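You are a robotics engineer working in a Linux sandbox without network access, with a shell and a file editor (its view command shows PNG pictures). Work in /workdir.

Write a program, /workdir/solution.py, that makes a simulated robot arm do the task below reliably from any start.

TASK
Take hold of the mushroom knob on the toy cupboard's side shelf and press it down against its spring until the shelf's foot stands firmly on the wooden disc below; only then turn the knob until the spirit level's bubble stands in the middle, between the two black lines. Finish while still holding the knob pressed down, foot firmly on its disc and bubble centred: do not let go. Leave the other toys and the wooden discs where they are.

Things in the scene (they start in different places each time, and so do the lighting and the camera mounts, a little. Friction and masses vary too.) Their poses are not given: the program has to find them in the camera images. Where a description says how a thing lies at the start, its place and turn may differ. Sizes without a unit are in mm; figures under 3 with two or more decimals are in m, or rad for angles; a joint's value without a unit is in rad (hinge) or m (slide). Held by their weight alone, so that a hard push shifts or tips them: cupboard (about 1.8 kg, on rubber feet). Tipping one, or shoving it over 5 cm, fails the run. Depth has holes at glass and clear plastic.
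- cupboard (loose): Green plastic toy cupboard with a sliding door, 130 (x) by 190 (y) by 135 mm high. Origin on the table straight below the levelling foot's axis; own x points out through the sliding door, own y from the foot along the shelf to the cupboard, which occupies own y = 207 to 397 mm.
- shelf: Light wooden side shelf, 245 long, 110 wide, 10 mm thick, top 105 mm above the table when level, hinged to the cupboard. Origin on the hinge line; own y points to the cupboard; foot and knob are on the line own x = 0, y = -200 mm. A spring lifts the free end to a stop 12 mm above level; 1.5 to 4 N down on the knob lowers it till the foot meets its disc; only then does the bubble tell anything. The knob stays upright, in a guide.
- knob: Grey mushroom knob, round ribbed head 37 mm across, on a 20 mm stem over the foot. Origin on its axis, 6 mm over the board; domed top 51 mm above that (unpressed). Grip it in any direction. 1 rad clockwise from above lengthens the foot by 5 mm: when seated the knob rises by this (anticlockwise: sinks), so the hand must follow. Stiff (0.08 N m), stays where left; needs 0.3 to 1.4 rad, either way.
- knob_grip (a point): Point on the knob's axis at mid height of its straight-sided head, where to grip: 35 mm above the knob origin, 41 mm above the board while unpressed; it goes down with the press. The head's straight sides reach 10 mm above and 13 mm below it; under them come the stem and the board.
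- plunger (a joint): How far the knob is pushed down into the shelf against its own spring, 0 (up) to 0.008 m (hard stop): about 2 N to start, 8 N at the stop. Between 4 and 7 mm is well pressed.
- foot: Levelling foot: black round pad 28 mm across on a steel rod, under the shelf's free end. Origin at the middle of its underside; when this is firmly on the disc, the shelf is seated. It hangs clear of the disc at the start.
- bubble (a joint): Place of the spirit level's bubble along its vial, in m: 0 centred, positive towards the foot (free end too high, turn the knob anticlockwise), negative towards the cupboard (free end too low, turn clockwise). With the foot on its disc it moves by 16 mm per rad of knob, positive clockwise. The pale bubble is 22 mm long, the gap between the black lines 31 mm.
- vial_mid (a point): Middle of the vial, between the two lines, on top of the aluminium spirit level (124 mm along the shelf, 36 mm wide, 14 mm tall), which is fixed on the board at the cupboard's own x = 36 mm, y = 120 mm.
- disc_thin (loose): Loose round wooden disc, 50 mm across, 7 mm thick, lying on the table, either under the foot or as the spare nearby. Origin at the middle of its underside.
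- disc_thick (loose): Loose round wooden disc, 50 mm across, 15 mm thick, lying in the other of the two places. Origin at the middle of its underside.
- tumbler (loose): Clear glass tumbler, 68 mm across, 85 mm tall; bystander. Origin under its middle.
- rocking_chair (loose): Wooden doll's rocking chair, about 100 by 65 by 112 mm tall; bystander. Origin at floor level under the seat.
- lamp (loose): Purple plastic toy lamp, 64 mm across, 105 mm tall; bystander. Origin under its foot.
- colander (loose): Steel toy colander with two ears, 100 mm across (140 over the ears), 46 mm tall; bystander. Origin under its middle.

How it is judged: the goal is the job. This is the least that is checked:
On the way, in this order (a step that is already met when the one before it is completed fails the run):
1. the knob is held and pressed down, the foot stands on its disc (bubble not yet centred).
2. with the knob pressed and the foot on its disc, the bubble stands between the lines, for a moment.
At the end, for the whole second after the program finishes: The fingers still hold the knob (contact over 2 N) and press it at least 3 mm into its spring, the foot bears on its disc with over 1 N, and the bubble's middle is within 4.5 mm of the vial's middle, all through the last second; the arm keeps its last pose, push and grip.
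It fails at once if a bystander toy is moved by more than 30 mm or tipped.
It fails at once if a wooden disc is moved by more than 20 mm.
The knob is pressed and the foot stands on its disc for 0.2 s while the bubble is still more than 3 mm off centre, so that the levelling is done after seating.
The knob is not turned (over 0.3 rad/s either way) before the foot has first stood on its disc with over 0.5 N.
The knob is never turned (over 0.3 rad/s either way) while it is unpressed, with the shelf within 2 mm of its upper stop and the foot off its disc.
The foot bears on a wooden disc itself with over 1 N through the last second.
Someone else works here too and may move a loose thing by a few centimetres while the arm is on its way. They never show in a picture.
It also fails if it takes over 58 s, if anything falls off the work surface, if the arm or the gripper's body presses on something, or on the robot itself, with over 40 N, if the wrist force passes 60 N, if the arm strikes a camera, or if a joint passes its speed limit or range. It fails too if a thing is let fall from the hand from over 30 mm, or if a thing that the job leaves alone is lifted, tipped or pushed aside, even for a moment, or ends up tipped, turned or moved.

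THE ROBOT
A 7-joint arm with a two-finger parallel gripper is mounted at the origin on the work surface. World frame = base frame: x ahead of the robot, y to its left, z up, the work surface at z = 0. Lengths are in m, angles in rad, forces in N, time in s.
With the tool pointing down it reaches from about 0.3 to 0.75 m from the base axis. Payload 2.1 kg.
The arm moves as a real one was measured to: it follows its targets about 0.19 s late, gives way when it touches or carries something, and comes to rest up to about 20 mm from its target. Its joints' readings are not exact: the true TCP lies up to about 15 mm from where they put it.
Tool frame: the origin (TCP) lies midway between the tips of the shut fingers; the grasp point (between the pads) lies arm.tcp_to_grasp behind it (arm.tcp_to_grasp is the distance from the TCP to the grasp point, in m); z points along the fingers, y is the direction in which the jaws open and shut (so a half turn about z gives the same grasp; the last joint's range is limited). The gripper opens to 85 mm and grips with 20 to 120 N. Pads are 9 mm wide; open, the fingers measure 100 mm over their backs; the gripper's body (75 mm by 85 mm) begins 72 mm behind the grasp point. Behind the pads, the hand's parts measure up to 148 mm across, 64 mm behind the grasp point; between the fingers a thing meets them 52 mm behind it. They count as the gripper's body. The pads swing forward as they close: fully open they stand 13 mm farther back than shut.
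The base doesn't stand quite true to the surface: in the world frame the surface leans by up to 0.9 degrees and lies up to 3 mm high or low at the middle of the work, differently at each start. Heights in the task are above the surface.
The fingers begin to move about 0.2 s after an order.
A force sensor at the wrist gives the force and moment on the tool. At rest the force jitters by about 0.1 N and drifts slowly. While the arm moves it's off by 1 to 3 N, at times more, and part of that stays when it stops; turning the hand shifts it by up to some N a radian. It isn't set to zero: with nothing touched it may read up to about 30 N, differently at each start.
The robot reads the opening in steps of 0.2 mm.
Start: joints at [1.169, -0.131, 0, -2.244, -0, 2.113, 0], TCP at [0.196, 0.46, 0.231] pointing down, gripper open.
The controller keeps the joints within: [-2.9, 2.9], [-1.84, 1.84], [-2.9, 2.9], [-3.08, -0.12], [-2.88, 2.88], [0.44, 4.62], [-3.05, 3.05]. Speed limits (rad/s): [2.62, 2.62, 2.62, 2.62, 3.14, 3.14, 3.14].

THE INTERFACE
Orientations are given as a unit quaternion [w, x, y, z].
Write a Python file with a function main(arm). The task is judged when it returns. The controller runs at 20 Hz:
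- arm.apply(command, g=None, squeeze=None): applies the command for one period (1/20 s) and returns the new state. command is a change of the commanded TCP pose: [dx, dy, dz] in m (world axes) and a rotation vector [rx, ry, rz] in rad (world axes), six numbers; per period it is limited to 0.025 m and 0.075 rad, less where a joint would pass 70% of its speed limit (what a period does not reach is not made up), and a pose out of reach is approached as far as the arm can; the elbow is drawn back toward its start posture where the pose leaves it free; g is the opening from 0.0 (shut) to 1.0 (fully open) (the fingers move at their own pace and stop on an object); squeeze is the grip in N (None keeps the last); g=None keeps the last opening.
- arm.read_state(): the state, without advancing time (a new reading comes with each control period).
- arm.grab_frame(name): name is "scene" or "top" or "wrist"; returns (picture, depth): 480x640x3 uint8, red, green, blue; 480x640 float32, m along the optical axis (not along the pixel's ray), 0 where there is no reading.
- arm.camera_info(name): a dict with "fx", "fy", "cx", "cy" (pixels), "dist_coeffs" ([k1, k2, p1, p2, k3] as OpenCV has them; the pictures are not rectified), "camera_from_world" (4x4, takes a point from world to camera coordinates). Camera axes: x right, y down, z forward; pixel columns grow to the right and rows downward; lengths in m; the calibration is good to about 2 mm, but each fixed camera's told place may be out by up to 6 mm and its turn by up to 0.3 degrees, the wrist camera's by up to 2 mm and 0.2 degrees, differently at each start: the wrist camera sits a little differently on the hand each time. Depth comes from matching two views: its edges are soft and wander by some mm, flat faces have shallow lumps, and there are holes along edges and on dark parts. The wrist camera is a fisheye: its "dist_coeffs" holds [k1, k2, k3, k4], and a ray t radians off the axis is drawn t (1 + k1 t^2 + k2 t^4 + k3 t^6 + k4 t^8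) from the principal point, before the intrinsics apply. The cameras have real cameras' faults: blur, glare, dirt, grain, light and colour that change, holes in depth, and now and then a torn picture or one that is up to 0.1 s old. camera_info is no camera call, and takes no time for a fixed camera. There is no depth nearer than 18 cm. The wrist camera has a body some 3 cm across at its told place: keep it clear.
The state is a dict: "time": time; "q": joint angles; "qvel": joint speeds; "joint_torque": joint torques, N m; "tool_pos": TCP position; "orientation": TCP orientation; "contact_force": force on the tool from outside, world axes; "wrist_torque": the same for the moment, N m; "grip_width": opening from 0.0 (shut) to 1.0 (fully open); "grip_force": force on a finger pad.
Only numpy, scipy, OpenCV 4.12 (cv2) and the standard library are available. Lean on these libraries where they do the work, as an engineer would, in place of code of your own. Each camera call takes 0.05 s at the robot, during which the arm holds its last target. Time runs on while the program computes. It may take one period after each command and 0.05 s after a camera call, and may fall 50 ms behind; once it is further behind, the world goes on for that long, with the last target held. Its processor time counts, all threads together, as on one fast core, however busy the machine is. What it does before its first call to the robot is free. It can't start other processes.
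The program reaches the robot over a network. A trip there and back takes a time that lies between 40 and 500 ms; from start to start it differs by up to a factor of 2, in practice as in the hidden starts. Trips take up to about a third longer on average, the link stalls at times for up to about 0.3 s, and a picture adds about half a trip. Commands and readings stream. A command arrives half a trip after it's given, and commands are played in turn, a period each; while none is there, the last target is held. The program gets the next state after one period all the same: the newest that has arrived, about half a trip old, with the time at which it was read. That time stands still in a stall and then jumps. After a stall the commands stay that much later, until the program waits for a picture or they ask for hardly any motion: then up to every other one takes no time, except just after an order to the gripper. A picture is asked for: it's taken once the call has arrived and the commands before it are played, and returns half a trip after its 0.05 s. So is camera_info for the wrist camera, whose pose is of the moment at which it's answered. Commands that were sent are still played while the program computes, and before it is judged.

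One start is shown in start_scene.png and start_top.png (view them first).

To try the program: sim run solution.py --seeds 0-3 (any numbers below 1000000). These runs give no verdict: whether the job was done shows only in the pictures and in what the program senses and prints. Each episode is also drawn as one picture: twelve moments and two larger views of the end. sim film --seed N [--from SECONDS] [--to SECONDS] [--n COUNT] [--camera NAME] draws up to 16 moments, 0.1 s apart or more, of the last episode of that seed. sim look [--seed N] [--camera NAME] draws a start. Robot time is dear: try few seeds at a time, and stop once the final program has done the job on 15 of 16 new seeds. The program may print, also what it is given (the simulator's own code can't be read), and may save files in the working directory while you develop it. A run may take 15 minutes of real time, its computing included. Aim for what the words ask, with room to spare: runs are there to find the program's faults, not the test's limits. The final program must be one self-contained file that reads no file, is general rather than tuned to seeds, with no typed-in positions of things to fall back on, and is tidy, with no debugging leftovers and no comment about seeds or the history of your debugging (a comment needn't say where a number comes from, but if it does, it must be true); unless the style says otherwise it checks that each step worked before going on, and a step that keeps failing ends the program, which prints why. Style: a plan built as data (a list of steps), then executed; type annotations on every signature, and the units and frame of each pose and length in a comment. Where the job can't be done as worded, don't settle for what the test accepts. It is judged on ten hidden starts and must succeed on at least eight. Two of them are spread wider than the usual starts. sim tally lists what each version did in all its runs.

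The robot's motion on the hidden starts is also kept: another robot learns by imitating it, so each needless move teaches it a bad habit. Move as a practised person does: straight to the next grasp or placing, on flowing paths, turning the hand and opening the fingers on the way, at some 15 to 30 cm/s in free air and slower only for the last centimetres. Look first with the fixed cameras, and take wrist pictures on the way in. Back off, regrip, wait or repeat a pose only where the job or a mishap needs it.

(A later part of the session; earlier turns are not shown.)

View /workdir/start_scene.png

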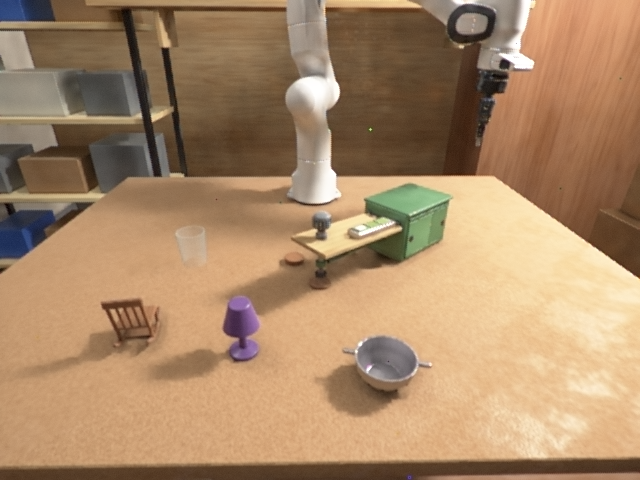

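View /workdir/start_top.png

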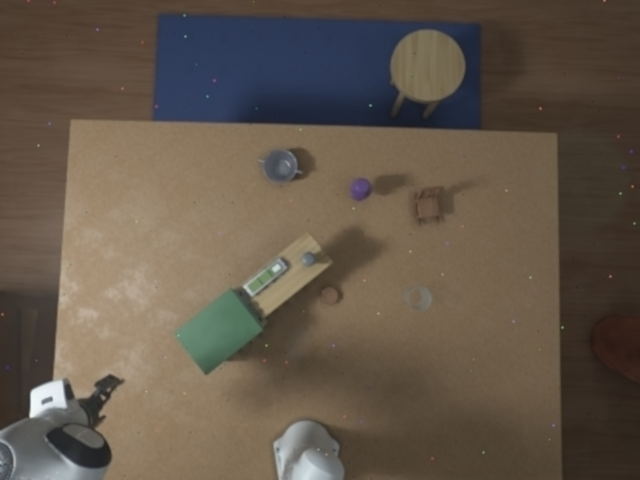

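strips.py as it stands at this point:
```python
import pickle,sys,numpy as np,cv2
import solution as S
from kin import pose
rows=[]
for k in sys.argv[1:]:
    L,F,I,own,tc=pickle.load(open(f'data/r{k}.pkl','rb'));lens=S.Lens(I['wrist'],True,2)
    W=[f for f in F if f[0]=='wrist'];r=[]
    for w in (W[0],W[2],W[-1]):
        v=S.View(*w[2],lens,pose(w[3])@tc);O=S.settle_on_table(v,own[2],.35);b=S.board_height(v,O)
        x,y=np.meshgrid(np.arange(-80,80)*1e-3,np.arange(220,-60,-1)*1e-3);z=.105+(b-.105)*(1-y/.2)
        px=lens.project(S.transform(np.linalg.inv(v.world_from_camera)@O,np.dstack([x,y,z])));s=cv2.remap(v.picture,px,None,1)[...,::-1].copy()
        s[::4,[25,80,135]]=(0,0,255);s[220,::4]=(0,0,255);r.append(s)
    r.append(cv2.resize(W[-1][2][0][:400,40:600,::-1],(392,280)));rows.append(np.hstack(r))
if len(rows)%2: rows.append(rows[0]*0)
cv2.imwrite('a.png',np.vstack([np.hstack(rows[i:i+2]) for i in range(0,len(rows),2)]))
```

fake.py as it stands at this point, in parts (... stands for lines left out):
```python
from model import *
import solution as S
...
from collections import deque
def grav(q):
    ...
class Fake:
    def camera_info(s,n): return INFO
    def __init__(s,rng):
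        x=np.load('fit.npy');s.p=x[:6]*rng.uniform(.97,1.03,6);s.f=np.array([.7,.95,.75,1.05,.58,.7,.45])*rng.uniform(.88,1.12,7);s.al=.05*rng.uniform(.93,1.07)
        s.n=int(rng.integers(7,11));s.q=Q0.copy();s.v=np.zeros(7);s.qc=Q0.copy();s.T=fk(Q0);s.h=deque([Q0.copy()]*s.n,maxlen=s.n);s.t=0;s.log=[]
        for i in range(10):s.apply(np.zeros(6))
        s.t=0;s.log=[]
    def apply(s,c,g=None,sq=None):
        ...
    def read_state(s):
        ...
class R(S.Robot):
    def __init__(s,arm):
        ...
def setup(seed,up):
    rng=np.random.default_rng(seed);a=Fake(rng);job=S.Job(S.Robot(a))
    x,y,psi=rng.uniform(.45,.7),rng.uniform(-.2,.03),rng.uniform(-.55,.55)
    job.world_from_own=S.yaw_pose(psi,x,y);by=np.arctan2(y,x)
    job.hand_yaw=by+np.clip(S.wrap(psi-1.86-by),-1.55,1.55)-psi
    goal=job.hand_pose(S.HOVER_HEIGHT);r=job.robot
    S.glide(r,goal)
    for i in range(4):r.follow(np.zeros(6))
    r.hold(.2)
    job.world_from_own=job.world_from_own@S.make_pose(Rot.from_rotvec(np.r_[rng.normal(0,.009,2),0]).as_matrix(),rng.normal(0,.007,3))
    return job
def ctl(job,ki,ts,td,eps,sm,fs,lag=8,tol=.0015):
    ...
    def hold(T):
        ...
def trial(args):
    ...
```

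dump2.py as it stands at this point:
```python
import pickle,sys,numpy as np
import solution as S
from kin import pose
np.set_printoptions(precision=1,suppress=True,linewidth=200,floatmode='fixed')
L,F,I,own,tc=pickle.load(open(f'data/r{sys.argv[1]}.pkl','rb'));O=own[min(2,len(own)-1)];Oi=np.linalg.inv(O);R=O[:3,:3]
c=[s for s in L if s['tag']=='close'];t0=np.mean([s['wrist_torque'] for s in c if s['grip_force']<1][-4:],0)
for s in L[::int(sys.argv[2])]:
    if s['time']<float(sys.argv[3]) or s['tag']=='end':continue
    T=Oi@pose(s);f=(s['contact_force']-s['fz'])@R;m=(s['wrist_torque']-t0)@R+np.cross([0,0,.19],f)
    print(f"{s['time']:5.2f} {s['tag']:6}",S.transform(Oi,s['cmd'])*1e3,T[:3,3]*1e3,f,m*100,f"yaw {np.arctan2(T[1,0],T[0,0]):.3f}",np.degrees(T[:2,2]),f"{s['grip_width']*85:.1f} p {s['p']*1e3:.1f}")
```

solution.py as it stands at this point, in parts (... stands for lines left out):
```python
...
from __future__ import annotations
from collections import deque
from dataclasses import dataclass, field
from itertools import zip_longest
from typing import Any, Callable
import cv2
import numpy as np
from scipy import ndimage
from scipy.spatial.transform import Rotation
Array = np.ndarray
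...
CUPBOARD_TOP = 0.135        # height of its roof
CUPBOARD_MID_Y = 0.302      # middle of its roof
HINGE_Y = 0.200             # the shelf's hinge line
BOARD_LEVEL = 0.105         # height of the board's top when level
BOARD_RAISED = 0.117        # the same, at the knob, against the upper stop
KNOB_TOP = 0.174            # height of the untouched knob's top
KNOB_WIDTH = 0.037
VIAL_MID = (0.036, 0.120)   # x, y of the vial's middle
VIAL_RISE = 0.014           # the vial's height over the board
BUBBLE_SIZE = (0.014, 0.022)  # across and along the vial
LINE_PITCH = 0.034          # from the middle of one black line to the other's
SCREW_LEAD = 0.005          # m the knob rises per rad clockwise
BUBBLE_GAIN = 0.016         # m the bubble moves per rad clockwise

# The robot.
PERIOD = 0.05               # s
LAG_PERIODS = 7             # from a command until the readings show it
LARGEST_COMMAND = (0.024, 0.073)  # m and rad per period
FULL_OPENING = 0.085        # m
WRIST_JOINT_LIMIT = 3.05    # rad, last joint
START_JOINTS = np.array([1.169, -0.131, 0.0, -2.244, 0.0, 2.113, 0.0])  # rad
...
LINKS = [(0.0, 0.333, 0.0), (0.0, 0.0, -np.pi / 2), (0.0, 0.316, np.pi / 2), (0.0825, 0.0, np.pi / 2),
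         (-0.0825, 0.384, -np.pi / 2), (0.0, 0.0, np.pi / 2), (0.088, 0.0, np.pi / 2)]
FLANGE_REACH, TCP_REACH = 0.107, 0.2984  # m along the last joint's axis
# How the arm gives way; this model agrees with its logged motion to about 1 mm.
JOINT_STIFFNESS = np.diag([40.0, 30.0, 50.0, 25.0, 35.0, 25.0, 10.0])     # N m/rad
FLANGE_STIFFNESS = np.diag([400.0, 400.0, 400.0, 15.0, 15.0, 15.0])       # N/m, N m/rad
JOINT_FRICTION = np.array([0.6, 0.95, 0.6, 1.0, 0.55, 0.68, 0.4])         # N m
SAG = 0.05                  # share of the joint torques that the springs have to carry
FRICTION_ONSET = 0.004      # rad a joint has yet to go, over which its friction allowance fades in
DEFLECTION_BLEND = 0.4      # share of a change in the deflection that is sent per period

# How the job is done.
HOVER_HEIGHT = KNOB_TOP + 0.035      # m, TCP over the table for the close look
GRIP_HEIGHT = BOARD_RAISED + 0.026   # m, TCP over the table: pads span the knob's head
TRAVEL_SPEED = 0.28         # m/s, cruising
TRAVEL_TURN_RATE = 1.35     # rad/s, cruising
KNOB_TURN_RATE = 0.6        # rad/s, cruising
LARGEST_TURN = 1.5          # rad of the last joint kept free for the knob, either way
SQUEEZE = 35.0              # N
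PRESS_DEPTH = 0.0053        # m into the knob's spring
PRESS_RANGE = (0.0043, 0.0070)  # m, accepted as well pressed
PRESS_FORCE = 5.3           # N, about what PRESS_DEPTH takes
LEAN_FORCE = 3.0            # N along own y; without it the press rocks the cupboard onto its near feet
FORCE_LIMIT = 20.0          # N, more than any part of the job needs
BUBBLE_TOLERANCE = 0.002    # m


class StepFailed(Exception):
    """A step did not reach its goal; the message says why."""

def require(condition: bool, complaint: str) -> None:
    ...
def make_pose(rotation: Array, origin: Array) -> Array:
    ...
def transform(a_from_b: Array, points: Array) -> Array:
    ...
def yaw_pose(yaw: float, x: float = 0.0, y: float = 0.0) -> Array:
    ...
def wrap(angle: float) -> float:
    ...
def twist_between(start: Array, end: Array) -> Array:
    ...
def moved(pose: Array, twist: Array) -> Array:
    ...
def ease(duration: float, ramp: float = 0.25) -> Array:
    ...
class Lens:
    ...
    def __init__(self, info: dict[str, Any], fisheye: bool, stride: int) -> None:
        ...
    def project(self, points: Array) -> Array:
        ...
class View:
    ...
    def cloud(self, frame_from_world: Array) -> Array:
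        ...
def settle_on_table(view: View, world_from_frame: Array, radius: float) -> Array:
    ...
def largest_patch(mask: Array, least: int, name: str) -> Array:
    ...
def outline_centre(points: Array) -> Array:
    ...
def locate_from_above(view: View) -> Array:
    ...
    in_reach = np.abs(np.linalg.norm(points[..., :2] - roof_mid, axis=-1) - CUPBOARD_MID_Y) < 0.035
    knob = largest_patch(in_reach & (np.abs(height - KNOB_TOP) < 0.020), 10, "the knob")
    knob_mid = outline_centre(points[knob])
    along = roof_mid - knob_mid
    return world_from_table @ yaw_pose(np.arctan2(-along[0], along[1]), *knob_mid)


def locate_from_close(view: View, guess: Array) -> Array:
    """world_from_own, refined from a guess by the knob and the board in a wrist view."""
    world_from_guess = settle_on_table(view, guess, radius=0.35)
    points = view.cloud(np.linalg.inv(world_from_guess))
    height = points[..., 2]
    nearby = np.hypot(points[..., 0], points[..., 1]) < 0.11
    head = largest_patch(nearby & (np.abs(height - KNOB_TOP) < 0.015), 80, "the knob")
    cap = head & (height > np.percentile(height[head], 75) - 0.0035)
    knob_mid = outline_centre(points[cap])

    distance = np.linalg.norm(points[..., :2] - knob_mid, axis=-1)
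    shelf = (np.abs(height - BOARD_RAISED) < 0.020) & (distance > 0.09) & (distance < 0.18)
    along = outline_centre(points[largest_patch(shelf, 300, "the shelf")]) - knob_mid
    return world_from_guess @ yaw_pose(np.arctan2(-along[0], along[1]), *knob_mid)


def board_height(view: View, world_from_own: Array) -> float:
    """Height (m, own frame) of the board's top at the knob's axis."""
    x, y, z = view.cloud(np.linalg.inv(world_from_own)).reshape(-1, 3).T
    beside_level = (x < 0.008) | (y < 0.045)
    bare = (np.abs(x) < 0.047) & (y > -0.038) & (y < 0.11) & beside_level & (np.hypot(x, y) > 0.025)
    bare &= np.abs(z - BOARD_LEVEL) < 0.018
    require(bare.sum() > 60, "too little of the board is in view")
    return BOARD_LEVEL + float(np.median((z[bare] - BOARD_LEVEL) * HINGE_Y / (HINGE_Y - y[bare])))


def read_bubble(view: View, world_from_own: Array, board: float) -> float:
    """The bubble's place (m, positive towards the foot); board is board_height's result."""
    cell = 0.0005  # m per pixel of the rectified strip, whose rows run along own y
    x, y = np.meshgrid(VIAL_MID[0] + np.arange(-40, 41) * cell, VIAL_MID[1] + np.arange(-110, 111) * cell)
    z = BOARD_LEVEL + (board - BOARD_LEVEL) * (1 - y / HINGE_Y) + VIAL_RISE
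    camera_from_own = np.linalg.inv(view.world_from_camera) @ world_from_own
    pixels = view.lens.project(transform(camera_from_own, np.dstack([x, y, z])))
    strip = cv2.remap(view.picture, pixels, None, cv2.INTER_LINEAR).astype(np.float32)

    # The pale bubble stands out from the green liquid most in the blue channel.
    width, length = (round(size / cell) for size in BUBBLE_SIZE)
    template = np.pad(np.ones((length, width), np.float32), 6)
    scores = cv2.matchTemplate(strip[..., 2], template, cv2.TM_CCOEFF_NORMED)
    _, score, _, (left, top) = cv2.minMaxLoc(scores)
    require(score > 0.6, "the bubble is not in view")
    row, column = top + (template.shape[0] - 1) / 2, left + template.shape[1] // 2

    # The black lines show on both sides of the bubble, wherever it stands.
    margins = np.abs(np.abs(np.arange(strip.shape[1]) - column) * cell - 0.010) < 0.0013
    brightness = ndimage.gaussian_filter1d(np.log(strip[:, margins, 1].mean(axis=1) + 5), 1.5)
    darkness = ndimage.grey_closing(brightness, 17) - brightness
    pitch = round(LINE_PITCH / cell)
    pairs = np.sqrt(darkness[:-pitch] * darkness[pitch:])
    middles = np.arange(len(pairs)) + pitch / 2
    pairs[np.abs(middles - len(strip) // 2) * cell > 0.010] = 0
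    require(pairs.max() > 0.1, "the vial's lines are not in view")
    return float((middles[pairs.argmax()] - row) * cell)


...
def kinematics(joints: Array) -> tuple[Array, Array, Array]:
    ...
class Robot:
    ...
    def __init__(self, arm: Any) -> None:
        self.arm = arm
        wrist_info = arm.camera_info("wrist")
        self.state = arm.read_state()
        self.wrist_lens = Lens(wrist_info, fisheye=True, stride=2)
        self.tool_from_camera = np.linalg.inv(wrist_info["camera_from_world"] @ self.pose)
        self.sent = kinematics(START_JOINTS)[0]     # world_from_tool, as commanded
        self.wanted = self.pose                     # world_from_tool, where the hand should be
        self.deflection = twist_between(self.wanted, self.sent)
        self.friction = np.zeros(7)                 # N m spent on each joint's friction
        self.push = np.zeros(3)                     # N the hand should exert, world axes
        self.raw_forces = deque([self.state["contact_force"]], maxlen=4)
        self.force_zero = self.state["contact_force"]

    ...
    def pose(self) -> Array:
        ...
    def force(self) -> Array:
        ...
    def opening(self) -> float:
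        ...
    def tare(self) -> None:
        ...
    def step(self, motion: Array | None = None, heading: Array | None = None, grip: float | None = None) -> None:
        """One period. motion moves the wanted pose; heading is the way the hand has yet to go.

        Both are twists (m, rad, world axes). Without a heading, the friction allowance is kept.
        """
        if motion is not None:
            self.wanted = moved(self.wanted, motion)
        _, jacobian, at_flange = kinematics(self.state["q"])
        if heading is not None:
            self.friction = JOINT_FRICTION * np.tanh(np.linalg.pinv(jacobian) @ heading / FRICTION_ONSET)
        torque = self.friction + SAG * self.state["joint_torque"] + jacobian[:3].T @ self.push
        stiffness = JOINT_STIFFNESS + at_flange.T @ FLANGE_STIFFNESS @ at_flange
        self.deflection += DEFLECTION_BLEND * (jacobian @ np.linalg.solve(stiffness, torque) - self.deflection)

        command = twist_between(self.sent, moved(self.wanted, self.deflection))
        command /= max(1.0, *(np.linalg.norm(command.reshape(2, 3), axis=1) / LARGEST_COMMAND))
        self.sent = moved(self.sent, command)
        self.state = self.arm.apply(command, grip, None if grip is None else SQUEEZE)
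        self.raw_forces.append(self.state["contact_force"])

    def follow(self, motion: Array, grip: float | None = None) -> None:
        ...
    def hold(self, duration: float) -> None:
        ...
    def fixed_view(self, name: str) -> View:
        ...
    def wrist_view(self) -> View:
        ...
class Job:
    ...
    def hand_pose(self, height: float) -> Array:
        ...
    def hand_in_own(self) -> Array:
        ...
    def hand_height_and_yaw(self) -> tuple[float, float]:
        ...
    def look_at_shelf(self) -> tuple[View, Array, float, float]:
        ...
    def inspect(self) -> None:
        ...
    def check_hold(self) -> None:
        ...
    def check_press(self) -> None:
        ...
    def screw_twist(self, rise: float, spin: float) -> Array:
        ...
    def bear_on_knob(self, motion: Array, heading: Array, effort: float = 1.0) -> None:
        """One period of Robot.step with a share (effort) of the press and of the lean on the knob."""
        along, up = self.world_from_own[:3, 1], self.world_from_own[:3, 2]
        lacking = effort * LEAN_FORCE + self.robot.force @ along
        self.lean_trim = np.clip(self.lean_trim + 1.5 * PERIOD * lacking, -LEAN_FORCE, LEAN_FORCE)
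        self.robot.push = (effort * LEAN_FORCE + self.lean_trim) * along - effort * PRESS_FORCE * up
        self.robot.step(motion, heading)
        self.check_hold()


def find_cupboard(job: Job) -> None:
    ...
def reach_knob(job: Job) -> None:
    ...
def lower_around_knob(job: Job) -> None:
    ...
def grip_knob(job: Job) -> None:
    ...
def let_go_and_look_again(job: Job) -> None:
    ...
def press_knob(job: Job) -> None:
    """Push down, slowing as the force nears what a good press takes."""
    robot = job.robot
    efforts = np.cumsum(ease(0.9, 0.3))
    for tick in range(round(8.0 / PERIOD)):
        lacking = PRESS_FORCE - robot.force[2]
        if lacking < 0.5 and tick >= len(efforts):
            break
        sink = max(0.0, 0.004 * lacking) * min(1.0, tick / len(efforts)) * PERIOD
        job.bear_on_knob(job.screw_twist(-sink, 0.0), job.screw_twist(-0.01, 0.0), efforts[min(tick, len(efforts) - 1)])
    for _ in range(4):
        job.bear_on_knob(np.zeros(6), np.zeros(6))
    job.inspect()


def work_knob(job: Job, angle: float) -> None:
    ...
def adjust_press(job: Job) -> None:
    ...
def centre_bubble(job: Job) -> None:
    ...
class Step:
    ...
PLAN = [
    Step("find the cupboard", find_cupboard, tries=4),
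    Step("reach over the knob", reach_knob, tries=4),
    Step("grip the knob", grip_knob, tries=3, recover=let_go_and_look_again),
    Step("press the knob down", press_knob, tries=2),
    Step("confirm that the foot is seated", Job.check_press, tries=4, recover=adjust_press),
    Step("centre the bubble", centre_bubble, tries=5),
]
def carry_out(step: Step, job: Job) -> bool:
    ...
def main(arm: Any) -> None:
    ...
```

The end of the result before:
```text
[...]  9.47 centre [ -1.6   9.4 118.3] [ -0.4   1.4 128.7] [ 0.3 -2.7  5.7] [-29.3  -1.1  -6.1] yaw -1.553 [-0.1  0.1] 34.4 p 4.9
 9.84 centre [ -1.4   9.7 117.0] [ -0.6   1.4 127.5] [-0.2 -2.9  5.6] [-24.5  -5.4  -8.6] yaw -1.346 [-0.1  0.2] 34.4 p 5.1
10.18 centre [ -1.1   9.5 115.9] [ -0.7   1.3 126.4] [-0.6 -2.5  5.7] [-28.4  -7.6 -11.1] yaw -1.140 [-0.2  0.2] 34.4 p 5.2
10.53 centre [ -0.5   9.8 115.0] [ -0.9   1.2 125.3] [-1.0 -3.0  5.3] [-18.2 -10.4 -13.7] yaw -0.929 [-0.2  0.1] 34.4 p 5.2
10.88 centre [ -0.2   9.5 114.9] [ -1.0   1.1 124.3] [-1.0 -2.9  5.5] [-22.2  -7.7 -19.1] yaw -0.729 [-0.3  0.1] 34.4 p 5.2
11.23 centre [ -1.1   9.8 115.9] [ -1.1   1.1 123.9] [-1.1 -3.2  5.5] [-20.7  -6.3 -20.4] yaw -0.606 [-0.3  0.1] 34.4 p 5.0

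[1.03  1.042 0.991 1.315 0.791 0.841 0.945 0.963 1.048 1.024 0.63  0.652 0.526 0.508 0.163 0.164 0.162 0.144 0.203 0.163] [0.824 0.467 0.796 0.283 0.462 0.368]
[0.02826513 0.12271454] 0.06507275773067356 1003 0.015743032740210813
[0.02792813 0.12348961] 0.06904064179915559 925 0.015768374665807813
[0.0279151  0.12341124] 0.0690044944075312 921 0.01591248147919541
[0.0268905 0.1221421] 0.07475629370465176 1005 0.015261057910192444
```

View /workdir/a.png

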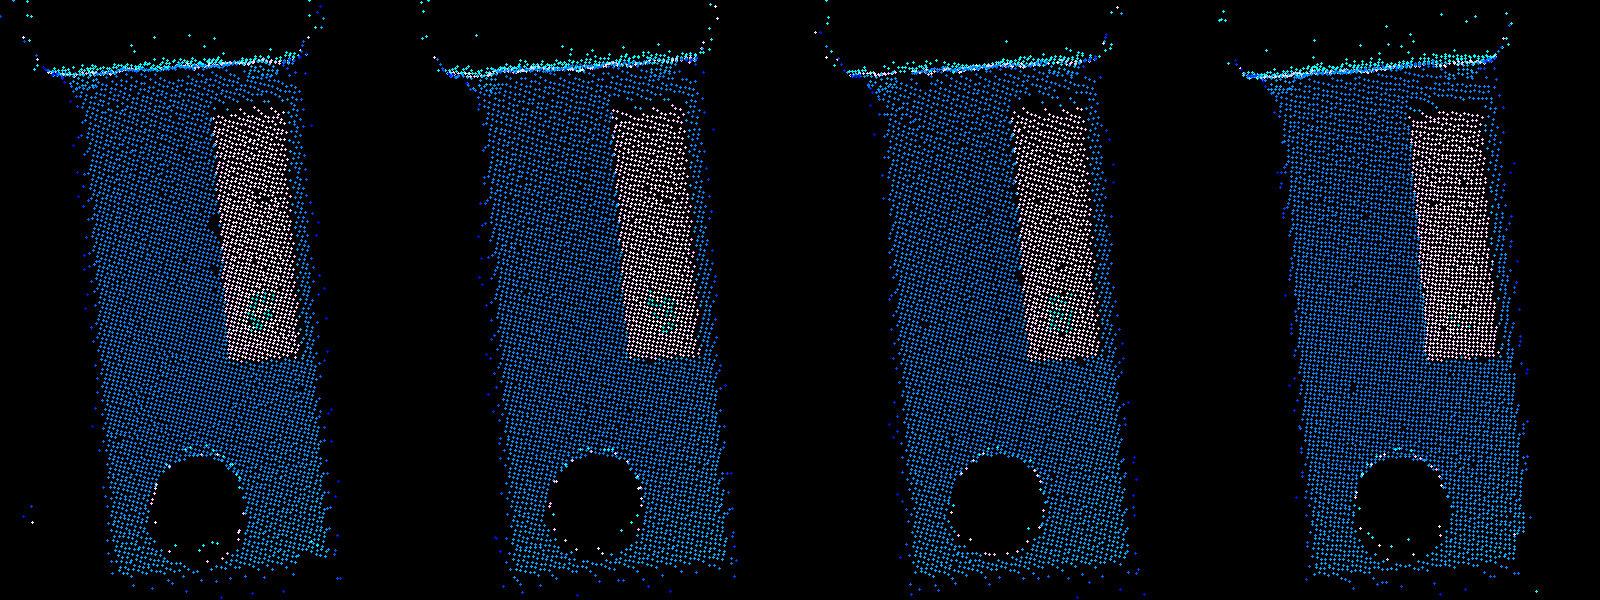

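```bash
cd /workdir; python3 - <<'E'
s=open('solution.py').read()
def rep(a,b,new):
    global s
    i=s.index(a);j=s.index(b,i);s=s[:i]+new+s[j:]
def sub(a,b):
    global s
    assert a in s,a
    s=s.replace(a,b)
rep("    distance = np.linalg.norm(points[..., :2] - knob_mid","def board_height",'''    distance = np.linalg.norm(points[..., :2] - knob_mid, axis=-1)
    on_level = np.abs(height - board_profile(BOARD_RAISED, distance) - VIAL_RISE) < 0.006
    level = largest_patch(on_level & (distance > 0.05) & (distance < 0.195), 200, "the spirit level")
    to_vial = outline_centre(points[level]) - knob_mid
    require(abs(np.linalg.norm(to_vial) - np.hypot(*VIAL_MID)) < 0.012, "the knob and the level do not match up")
    yaw = np.arctan2(to_vial[1], to_vial[0]) - np.arctan2(VIAL_MID[1], VIAL_MID[0])
    return world_from_guess @ yaw_pose(yaw, *knob_mid)


''')
sub("def locate_from_close",'''def board_profile(board: float, y: Array) -> Array:
    """Height (m, own frame) of the board's top at own y (m), given its height at the knob."""
    return BOARD_LEVEL + (board - BOARD_LEVEL) * (1 - y / HINGE_Y)


def locate_from_close''')
sub("by the knob and the board in","by the knob and the level in")
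sub("z = BOARD_LEVEL + (board - BOARD_LEVEL) * (1 - y / HINGE_Y) + VIAL_RISE","z = board_profile(board, y) + VIAL_RISE")
sub("VIAL_RISE = 0.014 ","VIAL_RISE = 0.015 ")
sub("""            self.friction = JOINT_FRICTION * np.tanh(np.linalg.pinv(jacobian) @ heading / FRICTION_ONSET)
""","""            to_go = np.linalg.pinv(jacobian) @ heading
            under_way = np.clip(COASTING * self.state["qvel"] * np.sign(to_go), 0.0, np.abs(to_go))
            self.friction = JOINT_FRICTION * np.sign(to_go) * np.tanh((np.abs(to_go) - under_way) / FRICTION_ONSET)
""")
sub("DEFLECTION_BLEND =","COASTING = 0.25             # s a joint keeps moving after its allowance is taken away\nDEFLECTION_BLEND =")
sub("jacobian[:3].T @ self.push","jacobian.T @ self.push")
sub("self.push = np.zeros(3)                     # N the hand should exert, world axes","self.push = np.zeros(6)                     # N and N m to exert at the TCP, world axes")
sub("""        self.robot.push = (effort * LEAN_FORCE + self.lean_trim) * along - effort * PRESS_FORCE * up
""","""        lean = (effort * LEAN_FORCE + self.lean_trim) * along
        self.robot.push = np.concatenate([lean - effort * PRESS_FORCE * up, np.cross(LEAN_HEIGHT * up, lean)])
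""")
sub("FORCE_LIMIT = 20","LEAN_HEIGHT = 0.10          # m over the TCP at which the lean acts\nFORCE_LIMIT = 20")
sub("PRESS_FORCE = 5.3 ","PRESS_FORCE = 5.8 ");sub("(0.0043, 0.0070)","(0.0040, 0.0070)")
sub("job.screw_twist(-0.01, 0.0)","job.screw_twist(-0.02, 0.0)");sub("0.004 * lacking","0.0045 * lacking")
open('solution.py','w').write(s)
f=open('fake.py').read()
f=f.replace("[.7,.95,.75,1.05,.58,.7,.45]","[.8,.96,.9,1.02,.6,.65,.48]").replace("S.glide(r,goal)","tw=S.twist_between(r.wanted,goal)\n    for u in S.ease(np.linalg.norm(tw[:3])/.21): r.follow(tw*u)")
i=f.index("def ctl");j=f.index("def trial");f=f[:i]+'''def ctl(job,coast,eps,fs):
    S.COASTING=coast;S.FRICTION_ONSET=eps;S.JOINT_FRICTION=F0*fs
    robot=job.robot;goal=job.hand_pose(S.GRIP_HEIGHT);S.lower_around_knob(job)
    def hold(T):
        for i in range(11): robot.step(None,S.twist_between(robot.pose,goal)*(i<7))
    robot.hold=hold
F0=S.JOINT_FRICTION.copy()
'''+f[j:]
i=f.index("    A=[");j=f.index("    print('T");f=f[:i]+"    A=[(0,dict(coast=c,eps=eps,fs=fs)) for c in (0,.15,.25,.35) for eps in (.002,.004) for fs in (.9,1)]\n"+f[j:]
open('fake.py','w').write(f)
E
OMP_NUM_THREADS=1 OPENBLAS_NUM_THREADS=1 python3 fake.py
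```

```text
T lat z tilt rebound wiggle
0 {'coast': 0, 'eps': 0.002, 'fs': 0.9} mean [1.1 1.  0.9 0.2 1.9 8.2] p90 [ 1.3  1.7  1.5  0.3  3.6 11.5]
0 {'coast': 0, 'eps': 0.002, 'fs': 1} mean [1.1 0.9 1.1 0.2 2.2 8.6] p90 [ 1.3  1.8  1.9  0.3  4.  12. ]
0 {'coast': 0, 'eps': 0.004, 'fs': 0.9} mean [1.1 1.  1.  0.2 1.7 7.7] p90 [ 1.3  1.8  2.   0.3  3.5 11.2]
0 {'coast': 0, 'eps': 0.004, 'fs': 1} mean [1.1 1.1 1.2 0.2 2.  8.1] p90 [ 1.3  2.   2.1  0.3  3.8 11.4]
0 {'coast': 0.15, 'eps': 0.002, 'fs': 0.9} mean [1.2 0.9 0.6 0.2 1.7 7.9] p90 [ 1.4  1.5  1.3  0.4  2.9 11.9]
0 {'coast': 0.15, 'eps': 0.002, 'fs': 1} mean [1.1 1.  0.7 0.2 1.8 8.2] p90 [ 1.2  1.7  1.1  0.4  3.3 12.3]
0 {'coast': 0.15, 'eps': 0.004, 'fs': 0.9} mean [1.2 1.1 0.7 0.3 1.5 7.4] p90 [ 1.5  1.6  1.8  0.4  2.9 12. ]
0 {'coast': 0.15, 'eps': 0.004, 'fs': 1} mean [1.1 1.1 0.8 0.3 1.7 7.7] p90 [ 1.3  1.7  1.7  0.4  3.2 12.3]
0 {'coast': 0.25, 'eps': 0.002, 'fs': 0.9} mean [1.3 0.6 0.7 0.2 1.3 8.6] p90 [ 1.6  1.1  1.3  0.3  2.2 12.7]
0 {'coast': 0.25, 'eps': 0.002, 'fs': 1} mean [1.3 0.7 0.6 0.2 1.4 8.9] p90 [ 1.6  1.1  1.1  0.3  2.2 13.3]
0 {'coast': 0.25, 'eps': 0.004, 'fs': 0.9} mean [1.4 0.7 1.  0.2 1.3 8.2] p90 [ 1.7  1.3  1.7  0.3  2.1 11.7]
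0 {'coast': 0.25, 'eps': 0.004, 'fs': 1} mean [1.3 0.7 0.9 0.2 1.4 8.5] p90 [ 1.6  1.2  1.4  0.3  2.2 12.6]
0 {'coast': 0.35, 'eps': 0.002, 'fs': 0.9} mean [1.4 0.6 1.  0.1 1.2 9.1] p90 [ 1.6  1.   1.6  0.2  2.3 13. ]
0 {'coast': 0.35, 'eps': 0.002, 'fs': 1} mean [1.4 0.6 0.9 0.1 1.2 9.5] p90 [ 1.6  1.   1.8  0.2  2.4 13.7]
0 {'coast': 0.35, 'eps': 0.004, 'fs': 0.9} mean [1.5 0.6 1.3 0.1 1.2 9. ] p90 [ 1.6  1.3  2.1  0.2  2.3 12.3]
0 {'coast': 0.35, 'eps': 0.004, 'fs': 1} mean [1.5 0.6 1.2 0.1 1.3 9.3] p90 [ 1.6  1.2  2.   0.2  2.5 12.9]
```

```bash
cd /workdir; sed -i 's/FRICTION_ONSET = 0.004/FRICTION_ONSET = 0.003/' solution.py; sed -i 's/\[0,0,.19\]/[0,0,.25]/' dump2.py; cat solution.py harness.py > dev.py; sim run dev.py --seeds 1,5,6,7,8,9 | grep -v -e 'find the' -e drawn -e 'printed:'
```

```text
seed 1: ran (15.03 s)
  peaks (forces smoothed over 0.04 s; joint_speed as a share of its limit): {'wrist_N': 6.42, 'joint_speed': 0.21}
    reach over the knob: done at 4.0 s
       own [ 0.576 -0.12  -0.005] yaw 8.0 shift [ 13. -17.  12. -21. -17.  32.]
    grip the knob: done at 6.0 s
      pressed 5.2 mm, bubble at -11.2 mm (by the shelf's tilt -13.6 mm)
    press the knob down: done at 8.7 s
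       F [ 0.5 -2.8  5.5] trim -1.0
    confirm that the foot is seated: done at 8.7 s
      pressed 5.6 mm, bubble at -3.8 mm (by the shelf's tilt -2.9 mm)
    centre the bubble, try 1 of 5: the bubble stands at -3.8 mm
      pressed 5.2 mm, bubble at -0.2 mm (by the shelf's tilt +0.8 mm)
    centre the bubble: done at 12.1 s
       F [-0.1 -4.   5.2] trim -0.2
      pressed 5.3 mm, bubble at -0.2 mm (by the shelf's tilt +0.9 mm)
    saved 5757
seed 5: ran (13.78 s)
  peaks (forces smoothed over 0.04 s; joint_speed as a share of its limit): {'wrist_N': 7.12, 'joint_speed': 0.21}
    reach over the knob: done at 4.0 s
       own [ 0.555 -0.076 -0.006] yaw -20.0 shift [  9.  -7.  10. -14. -19.  22.]
    grip the knob: done at 6.1 s
      pressed 5.5 mm, bubble at -8.8 mm (by the shelf's tilt -9.0 mm)
    press the knob down: done at 8.7 s
       F [ 0.2 -2.3  5.9] trim -0.7
    confirm that the foot is seated: done at 8.7 s
      pressed 5.3 mm, bubble at -0.8 mm (by the shelf's tilt -0.8 mm)
    centre the bubble: done at 10.6 s
       F [-0.1 -2.1  5.4] trim -1.3
      pressed 5.5 mm, bubble at +1.2 mm (by the shelf's tilt -0.6 mm)
    saved 5547
seed 6: ran (14.36 s)
  peaks (forces smoothed over 0.04 s; joint_speed as a share of its limit): {'wrist_N': 6.55, 'joint_speed': 0.3}
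    reach over the knob: done at 4.5 s
       own [ 0.668 -0.157  0.003] yaw 16.0 shift [ 11.  -5.   8. -11. -15.  30.]
    grip the knob: done at 6.8 s
      pressed 5.0 mm, bubble at -9.8 mm (by the shelf's tilt -11.1 mm)
    press the knob down: done at 9.4 s
       F [ 0.3 -3.4  5.2] trim 0.1
    confirm that the foot is seated: done at 9.4 s
      pressed 5.5 mm, bubble at -0.8 mm (by the shelf's tilt -1.9 mm)
    centre the bubble: done at 11.3 s
       F [-0.6 -2.2  6. ] trim 0.9
      pressed 5.8 mm, bubble at -1.2 mm (by the shelf's tilt -1.5 mm)
    saved 6684
seed 7: ran (13.53 s)
  peaks (forces smoothed over 0.04 s; joint_speed as a share of its limit): {'wrist_N': 6.59, 'joint_speed': 0.22}
    reach over the knob: done at 4.0 s
       own [ 0.546 -0.101 -0.002] yaw -20.0 shift [ 10.  -4.   9. -15. -15.  23.]
    grip the knob: done at 6.0 s
      pressed 5.1 mm, bubble at +12.8 mm (by the shelf's tilt +12.7 mm)
    press the knob down: done at 7.8 s
       F [ 0.2 -3.   5.6] trim 0.1
    confirm that the foot is seated: done at 7.8 s
      pressed 5.1 mm, bubble at -0.2 mm (by the shelf's tilt +0.4 mm)
    centre the bubble: done at 10.2 s
       F [ 0.5 -3.5  5.5] trim 0.6
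      pressed 5.1 mm, bubble at -0.2 mm (by the shelf's tilt +0.5 mm)
    saved 5457
seed 8: ran (12.82 s)
  peaks (forces smoothed over 0.04 s; joint_speed as a share of its limit): {'wrist_N': 6.63, 'joint_speed': 0.23}
    reach over the knob: done at 3.3 s
       own [ 0.555  0.082 -0.001] yaw 39.0 shift [ 11.  -0.   9. -10. -24.  44.]
    grip the knob: done at 5.3 s
      pressed 5.4 mm, bubble at +15.2 mm (by the shelf's tilt +13.6 mm)
    press the knob down: done at 7.0 s
       F [-0.3 -3.4  5.4] trim 0.2
    confirm that the foot is seated: done at 7.0 s
      pressed 5.0 mm, bubble at +0.2 mm (by the shelf's tilt -0.9 mm)
    centre the bubble: done at 9.7 s
       F [-1.3 -3.6  5.2] trim 1.0
      pressed 5.0 mm, bubble at +0.2 mm (by the shelf's tilt -0.9 mm)
    saved 5549
seed 9: ran (13.89 s)
  peaks (forces smoothed over 0.04 s; joint_speed as a share of its limit): {'wrist_N': 7.0, 'joint_speed': 0.22}
    reach over the knob: done at 3.8 s
       own [ 0.557 -0.059 -0.001] yaw 4.0 shift [  3.  -8.   7. -12. -19.  25.]
    grip the knob: done at 5.8 s
      pressed 5.6 mm, bubble at +17.8 mm (by the shelf's tilt +18.1 mm)
    press the knob down: done at 7.5 s
       F [-0.3 -3.4  5.6] trim -0.0
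    confirm that the foot is seated: done at 7.5 s
      pressed 5.0 mm, bubble at -0.8 mm (by the shelf's tilt +0.5 mm)
    centre the bubble: done at 10.7 s
       F [-0.3 -3.5  5.3] trim 0.0
      pressed 4.9 mm, bubble at -0.8 mm (by the shelf's tilt +0.2 mm)
    saved 5565
6 run
```

```bash
cd /workdir; sed -i "s/ or s\['tag'\]=='end'//" dump2.py; python3 dump2.py 5547 3 3.5;python3 dump2.py 5757 5 7; python3 strips.py 5757 5547 6684 5457 5549 5565
```

View /workdir/a.png

```text
 3.52 reach  [ -6.5   3.3 204.9] [-10.2   1.4 197.8] [ 1.0 -0.6 -0.7] [12.2 21.7  2.6] yaw -1.317 [-0.8 -0.3] 84.9 p 0.0
 4.00 close  [ -7.1   4.4 206.2] [ -5.3  -0.6 196.2] [-0.3  0.5  0.3] [-13.4  -7.9   2.5] yaw -1.348 [-1.2  0.1] 84.9 p 0.0
 4.14 close  [ -4.5   4.7 199.9] [ -5.4  -0.3 196.2] [-0.4  0.3  0.3] [ -9.2 -11.6   2.6] yaw -1.348 [-1.2  0.1] 84.9 p 0.0
 4.30 close  [  0.2   3.8 183.4] [ -5.5   0.2 196.1] [-0.7  0.2  0.6] [ -5.2 -17.1   2.4] yaw -1.353 [-1.2  0.1] 84.9 p 0.0
 4.45 close  [  2.7   3.0 166.9] [ -5.4   1.4 195.6] [-0.4  1.0  1.3] [-23.3  -9.7   2.1] yaw -1.358 [-1.2  0.2] 84.9 p 0.0
 4.60 close  [  2.8   2.5 151.7] [ -1.9   1.6 187.7] [-0.2  0.7  0.9] [-15.3  -2.5   1.9] yaw -1.359 [-0.4  0.2] 84.9 p 0.0
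 4.75 close  [  1.8   2.3 144.9] [  0.3   0.3 170.9] [-0.8  1.2  0.6] [-27.1 -17.1   1.6] yaw -1.361 [0.1 0.0] 84.9 p 0.0
 4.90 close  [  0.9   2.3 147.9] [  0.5  -0.7 152.8] [-0.7  1.0 -0.4] [-24.3 -15.6   2.1] yaw -1.361 [ 0.1 -0.3] 84.9 p 0.0
 5.05 close  [  0.0   2.2 148.7] [ -1.0  -1.2 141.4] [-0.7  0.9 -0.7] [-18.4 -16.8   3.1] yaw -1.361 [-0.4 -0.5] 84.9 p 0.0
 5.20 close  [ -1.0   2.3 149.7] [ -1.6  -1.1 139.9] [-0.5  0.6  0.4] [-12.2 -12.6   3.2] yaw -1.361 [-0.6 -0.4] 84.9 p 0.0
 5.35 close  [ -1.3   2.3 150.0] [ -1.6  -1.0 139.8] [-0.3  0.6  0.3] [-11.6  -6.3   0.7] yaw -1.362 [-0.6 -0.3] 84.9 p 0.0
 5.50 close  [  0.2   1.0 149.5] [ -0.5  -0.6 140.7] [ 0.3 -0.1 -0.3] [3.9 7.0 0.2] yaw -1.362 [-0.4 -0.2] 64.2 p 0.0
 5.65 close  [  0.5   0.7 149.4] [  0.1  -0.2 141.6] [ 0.1 -0.3 -0.4] [7.2 1.7 0.9] yaw -1.362 [-0.2 -0.1] 41.9 p 0.0
 5.79 close  [  0.6   0.6 149.3] [  0.1  -0.4 141.6] [-1.6 -0.7  1.8] [ 8.9 17.5  2.9] yaw -1.362 [-0.2 -0.0] 34.2 p 0.0
 6.23 press  [  1.7   1.3 143.7] [ -0.0  -0.3 141.4] [-1.7 -1.1  1.7] [3.4 5.4 5.3] yaw -1.363 [-0.3  0.1] 34.2 p 0.0
 6.38 press  [  1.4   2.2 140.6] [ -0.0  -0.3 141.4] [-1.4 -0.8  1.7] [ 1.7 11.6  7.5] yaw -1.363 [-0.3  0.1] 34.2 p 0.0
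 6.52 press  [  0.5   3.6 136.8] [ -0.1  -0.3 141.3] [-1.3 -0.7  1.8] [-1.9  9.2  5.9] yaw -1.364 [-0.3  0.2] 34.2 p 0.0
 6.67 press  [ -0.5   5.5 132.6] [ -0.4  -0.2 141.0] [ 0.1 -1.3  1.9] [-0.0  2.2  4.3] yaw -1.364 [-0.4  0.2] 34.2 p 0.0
 6.83 press  [ -1.5   7.6 128.2] [ -0.5  -0.1 139.6] [ 0.2 -2.1  2.0] [-3.5  0.8  6.9] yaw -1.364 [-0.4  0.3] 34.2 p 0.0
 6.98 press  [ -2.1   8.9 124.7] [ -0.6   0.1 136.4] [ 0.1 -2.7  2.2] [-9.6 -9.7  7.9] yaw -1.364 [-0.4  0.3] 34.2 p 0.0
 7.13 press  [ -2.3   9.3 122.1] [ -0.6   0.2 132.4] [ 0.2 -3.7  2.8] [ -6.3 -15.1   7.4] yaw -1.363 [-0.5  0.3] 34.2 p 0.0
 7.28 press  [ -2.4   9.2 120.1] [ -0.7   0.3 128.9] [ 0.3 -4.1  3.0] [ -8.0 -10.9   7.5] yaw -1.363 [-0.6  0.3] 34.2 p 0.0
 7.43 press  [ -2.5   8.8 118.2] [ -0.7   0.4 126.3] [ 0.4 -3.9  3.3] [-13.1  -9.6   9.2] yaw -1.363 [-0.6  0.3] 34.2 p 0.0
 7.58 press  [ -2.5   8.3 116.5] [ -0.7   0.4 124.5] [ 0.3 -3.9  3.6] [-13.7  -8.0   8.7] yaw -1.363 [-0.6  0.3] 34.2 p 0.0
 7.73 press  [ -2.5   7.8 115.1] [ -0.7   0.4 123.6] [ 0.0 -3.6  4.2] [-18.9  -7.2   9.2] yaw -1.364 [-0.6  0.4] 34.2 p 0.0
 7.88 press  [ -2.5   7.4 114.0] [ -0.8   0.4 123.1] [ 0.0 -3.8  4.6] [-14.3  -4.5   8.6] yaw -1.364 [-0.6  0.4] 34.2 p 0.0
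 8.03 press  [ -2.5   7.0 113.2] [ -0.8   0.4 122.5] [-0.2 -3.4  5.0] [-18.5  -7.4   9.0] yaw -1.364 [-0.5  0.4] 34.2 p 0.0
 8.18 press  [ -2.5   6.7 112.8] [ -0.8   0.4 122.0] [-0.2 -3.6  5.6] [-11.4  -2.7  10.4] yaw -1.365 [-0.5  0.5] 34.2 p 0.0
 8.33 press  [ -3.5   5.3 116.3] [ -0.8   0.3 121.7] [-0.3 -3.1  5.9] [-19.7  -5.2   9.2] yaw -1.365 [-0.5  0.5] 34.2 p 0.0
 8.74 centre [ -6.1   6.1 119.9] [ -0.8   0.2 121.5] [ 0.1 -2.4  5.8] [-10.9  -3.8   1.2] yaw -1.359 [-0.5  0.3] 34.2 p 5.5
 8.89 centre [ -7.4   6.7 121.5] [ -0.8   0.2 121.5] [ 0.2 -2.5  6.0] [-9.3 -1.4  1.1] yaw -1.359 [-0.5  0.3] 34.2 p 5.5
 9.04 centre [ -8.1   7.0 122.3] [ -0.8   0.3 121.5] [ 0.0 -2.6  5.9] [-13.1  -7.5   7.8] yaw -1.363 [-0.5  0.3] 34.2 p 5.6
 9.20 centre [ -7.7   7.3 123.2] [ -0.8   0.3 121.6] [ 0.5 -3.0  6.0] [-8.4 -2.7 13.9] yaw -1.398 [-0.5  0.3] 34.2 p 5.7
 9.34 centre [ -7.7   7.4 123.8] [ -0.7   0.3 122.0] [ 0.3 -2.7  6.0] [-23.5   0.9  11.9] yaw -1.466 [-0.4  0.3] 34.2 p 5.6
 9.48 centre [ -8.1   7.3 124.3] [ -0.5   0.4 122.5] [-0.4 -3.8  5.9] [ -8.6 -10.7  11.3] yaw -1.546 [-0.4  0.3] 34.2 p 5.5
 9.65 centre [ -8.4   7.0 124.7] [ -0.3   0.4 122.9] [ 0.4 -4.0  6.2] [-15.7   6.3  13.3] yaw -1.641 [-0.4  0.3] 34.2 p 5.6
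 9.79 centre [ -8.2   6.4 125.0] [ -0.2   0.4 123.3] [ 0.4 -4.3  5.8] [-10.3   7.4  12.3] yaw -1.725 [-0.3  0.4] 34.2 p 5.6
 9.95 centre [ -7.8   5.4 124.6] [ -0.0   0.3 123.9] [-0.1 -3.8  5.6] [-15.9  -8.0  12.5] yaw -1.817 [-0.3  0.4] 34.2 p 5.5
10.10 centre [ -6.6   4.4 123.2] [  0.1   0.2 124.3] [-0.0 -3.4  5.8] [-20.2  -7.4  12.5] yaw -1.877 [-0.3  0.4] 34.2 p 5.4
10.25 centre [ -4.6   3.7 121.7] [  0.1   0.2 124.3] [ 0.2 -3.4  5.6] [-12.3  -1.4  13.7] yaw -1.892 [-0.2  0.4] 34.2 p 5.4
10.68 end    [ -4.1   3.4 121.3] [  0.1  -0.1 124.3] [-0.2 -2.4  5.6] [-7.4  0.6 12.8] yaw -1.893 [-0.2  0.4] 34.2 p 5.3
10.82 end    [ -3.9   3.3 121.2] [  0.1  -0.1 124.3] [-0.2 -2.4  5.6] [-6.3  1.1 12.5] yaw -1.893 [-0.2  0.4] 34.2 p 5.3
10.97 end    [ -3.9   3.3 121.2] [  0.2  -0.1 124.3] [-0.1 -2.2  5.6] [-9.3  5.0 11.8] yaw -1.893 [-0.2  0.4] 34.2 p 5.3
11.12 end    [ -3.9   3.3 121.2] [  0.2  -0.3 124.3] [-0.3 -2.1  5.5] [-5.7  4.2 12.2] yaw -1.893 [-0.2  0.4] 34.2 p 5.3
11.28 end    [ -3.8   3.3 121.2] [  0.2  -0.3 124.3] [ 0.0 -1.9  5.6] [-10.3  13.9  12.2] yaw -1.894 [-0.3  0.4] 34.2 p 5.3
11.43 end    [ -3.9   3.3 121.2] [  0.2  -0.3 124.3] [-0.2 -2.1  5.8] [-7.8  3.5 13.5] yaw -1.894 [-0.3  0.4] 34.2 p 5.3
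11.57 end    [ -3.8   3.3 121.2] [  0.2  -0.3 124.3] [-0.2 -2.0  5.6] [-8.3  4.5 12.9] yaw -1.894 [-0.3  0.4] 34.2 p 5.3
 7.22 press  [ -0.4   9.6 119.5] [  0.6   0.8 127.7] [ 0.2 -4.2  2.8] [-9.5  3.2 -4.7] yaw -1.885 [-0.0  0.8] 34.2 p 0.0
 7.47 press  [ -0.5   8.7 116.5] [  0.6   0.8 125.0] [ 0.1 -3.7  3.4] [-16.0   1.6  -5.8] yaw -1.884 [0.0 0.8] 34.2 p 0.0
 7.72 press  [ -0.6   8.0 113.9] [  0.5   0.8 122.6] [ 0.5 -3.6  3.5] [-9.8 14.6 -5.8] yaw -1.883 [0.0 0.8] 34.2 p 0.0
 7.97 press  [ -0.7   7.6 112.0] [  0.5   0.6 121.0] [ 0.4 -3.3  4.7] [-3.1 16.3 -5.8] yaw -1.882 [0.1 0.9] 34.2 p 0.0
 8.23 press  [ -0.7   7.3 111.0] [  0.5   0.5 120.3] [ 0.3 -2.9  5.0] [-9.4 16.5 -5.2] yaw -1.881 [0.1 0.9] 34.2 p 0.0
 8.47 press  [ -2.3   6.9 114.2] [  0.5   0.4 119.9] [ 0.1 -3.0  5.4] [-3.4 15.6 -5.8] yaw -1.880 [0.1 0.9] 34.2 p 0.0
 8.94 centre [ -8.1  11.1 117.7] [  0.5   0.4 119.8] [ 0.2 -2.8  5.5] [-0.2  2.1 -6.0] yaw -1.875 [0.0 0.6] 34.2 p 5.2
 9.19 centre [ -8.9  11.9 118.8] [  0.6   0.7 119.8] [ 0.0 -3.1  5.8] [-3.1 13.7 11.6] yaw -1.897 [0.0 0.7] 34.2 p 5.3
 9.44 centre [ -8.2  11.7 120.0] [  0.6   0.7 119.9] [-0.0 -2.9  5.9] [-6.8  4.4 13.6] yaw -1.992 [0.0 0.7] 34.2 p 5.6
 9.69 centre [ -7.8  11.9 121.1] [  0.8   0.7 120.7] [ 0.3 -2.5  5.9] [-6.9 23.1 14.6] yaw -2.137 [0.1 0.6] 34.2 p 5.6
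 9.93 centre [ -7.4  12.1 122.1] [  0.9   0.7 121.6] [ 0.1 -2.5  5.4] [-11.3  15.5  18.4] yaw -2.283 [0.1 0.6] 34.2 p 5.5
10.19 centre [ -6.5  11.9 122.5] [  1.0   0.7 122.4] [ 0.2 -2.3  5.9] [-22.5  18.3  19.2] yaw -2.438 [0.1 0.6] 34.2 p 5.4
10.44 centre [ -5.0  10.5 121.4] [  1.1   0.7 122.9] [-0.1 -2.6  6.0] [-11.5  17.6  19.2] yaw -2.550 [0.1 0.5] 34.2 p 5.5
10.69 centre [ -3.0   8.9 119.7] [  1.1   0.7 122.9] [-0.1 -2.5  5.5] [-12.9  15.0  18.5] yaw -2.570 [0.1 0.5] 34.2 p 5.5
11.17 centre [ -5.8  12.5 123.3] [  1.1   0.7 122.9] [ 0.0 -2.8  5.6] [-7.9 20.0 19.3] yaw -2.573 [0.1 0.5] 34.2 p 5.6
11.42 centre [ -5.7  13.0 124.4] [  1.1   0.7 123.3] [ 0.2 -2.9  5.2] [-16.7  18.4  20.7] yaw -2.662 [0.2 0.5] 34.2 p 5.7
11.67 centre [ -3.2  10.6 121.6] [  1.2   0.6 124.4] [-0.5 -3.9  5.1] [-12.1   7.9  21.1] yaw -2.786 [0.2 0.5] 34.2 p 5.1
12.12 end    [ -2.8   9.0 121.1] [  1.2   0.7 124.4] [-0.2 -3.7  5.3] [-20.2  12.5  20.7] yaw -2.806 [0.2 0.5] 34.2 p 5.2
12.37 end    [ -2.7   8.8 121.0] [  1.2   0.6 124.4] [-0.1 -3.6  5.2] [-20.1  13.9  21.0] yaw -2.806 [0.2 0.5] 34.2 p 5.2
12.62 end    [ -2.7   8.7 121.0] [  1.2   0.6 124.4] [ 0.0 -3.2  5.4] [-18.2  15.7  20.0] yaw -2.806 [0.2 0.5] 34.2 p 5.2
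12.87 end    [ -2.7   8.7 121.0] [  1.2   0.6 124.4] [-0.0 -2.9  5.3] [-15.4  11.0  20.1] yaw -2.806 [0.2 0.5] 34.2 p 5.2
```

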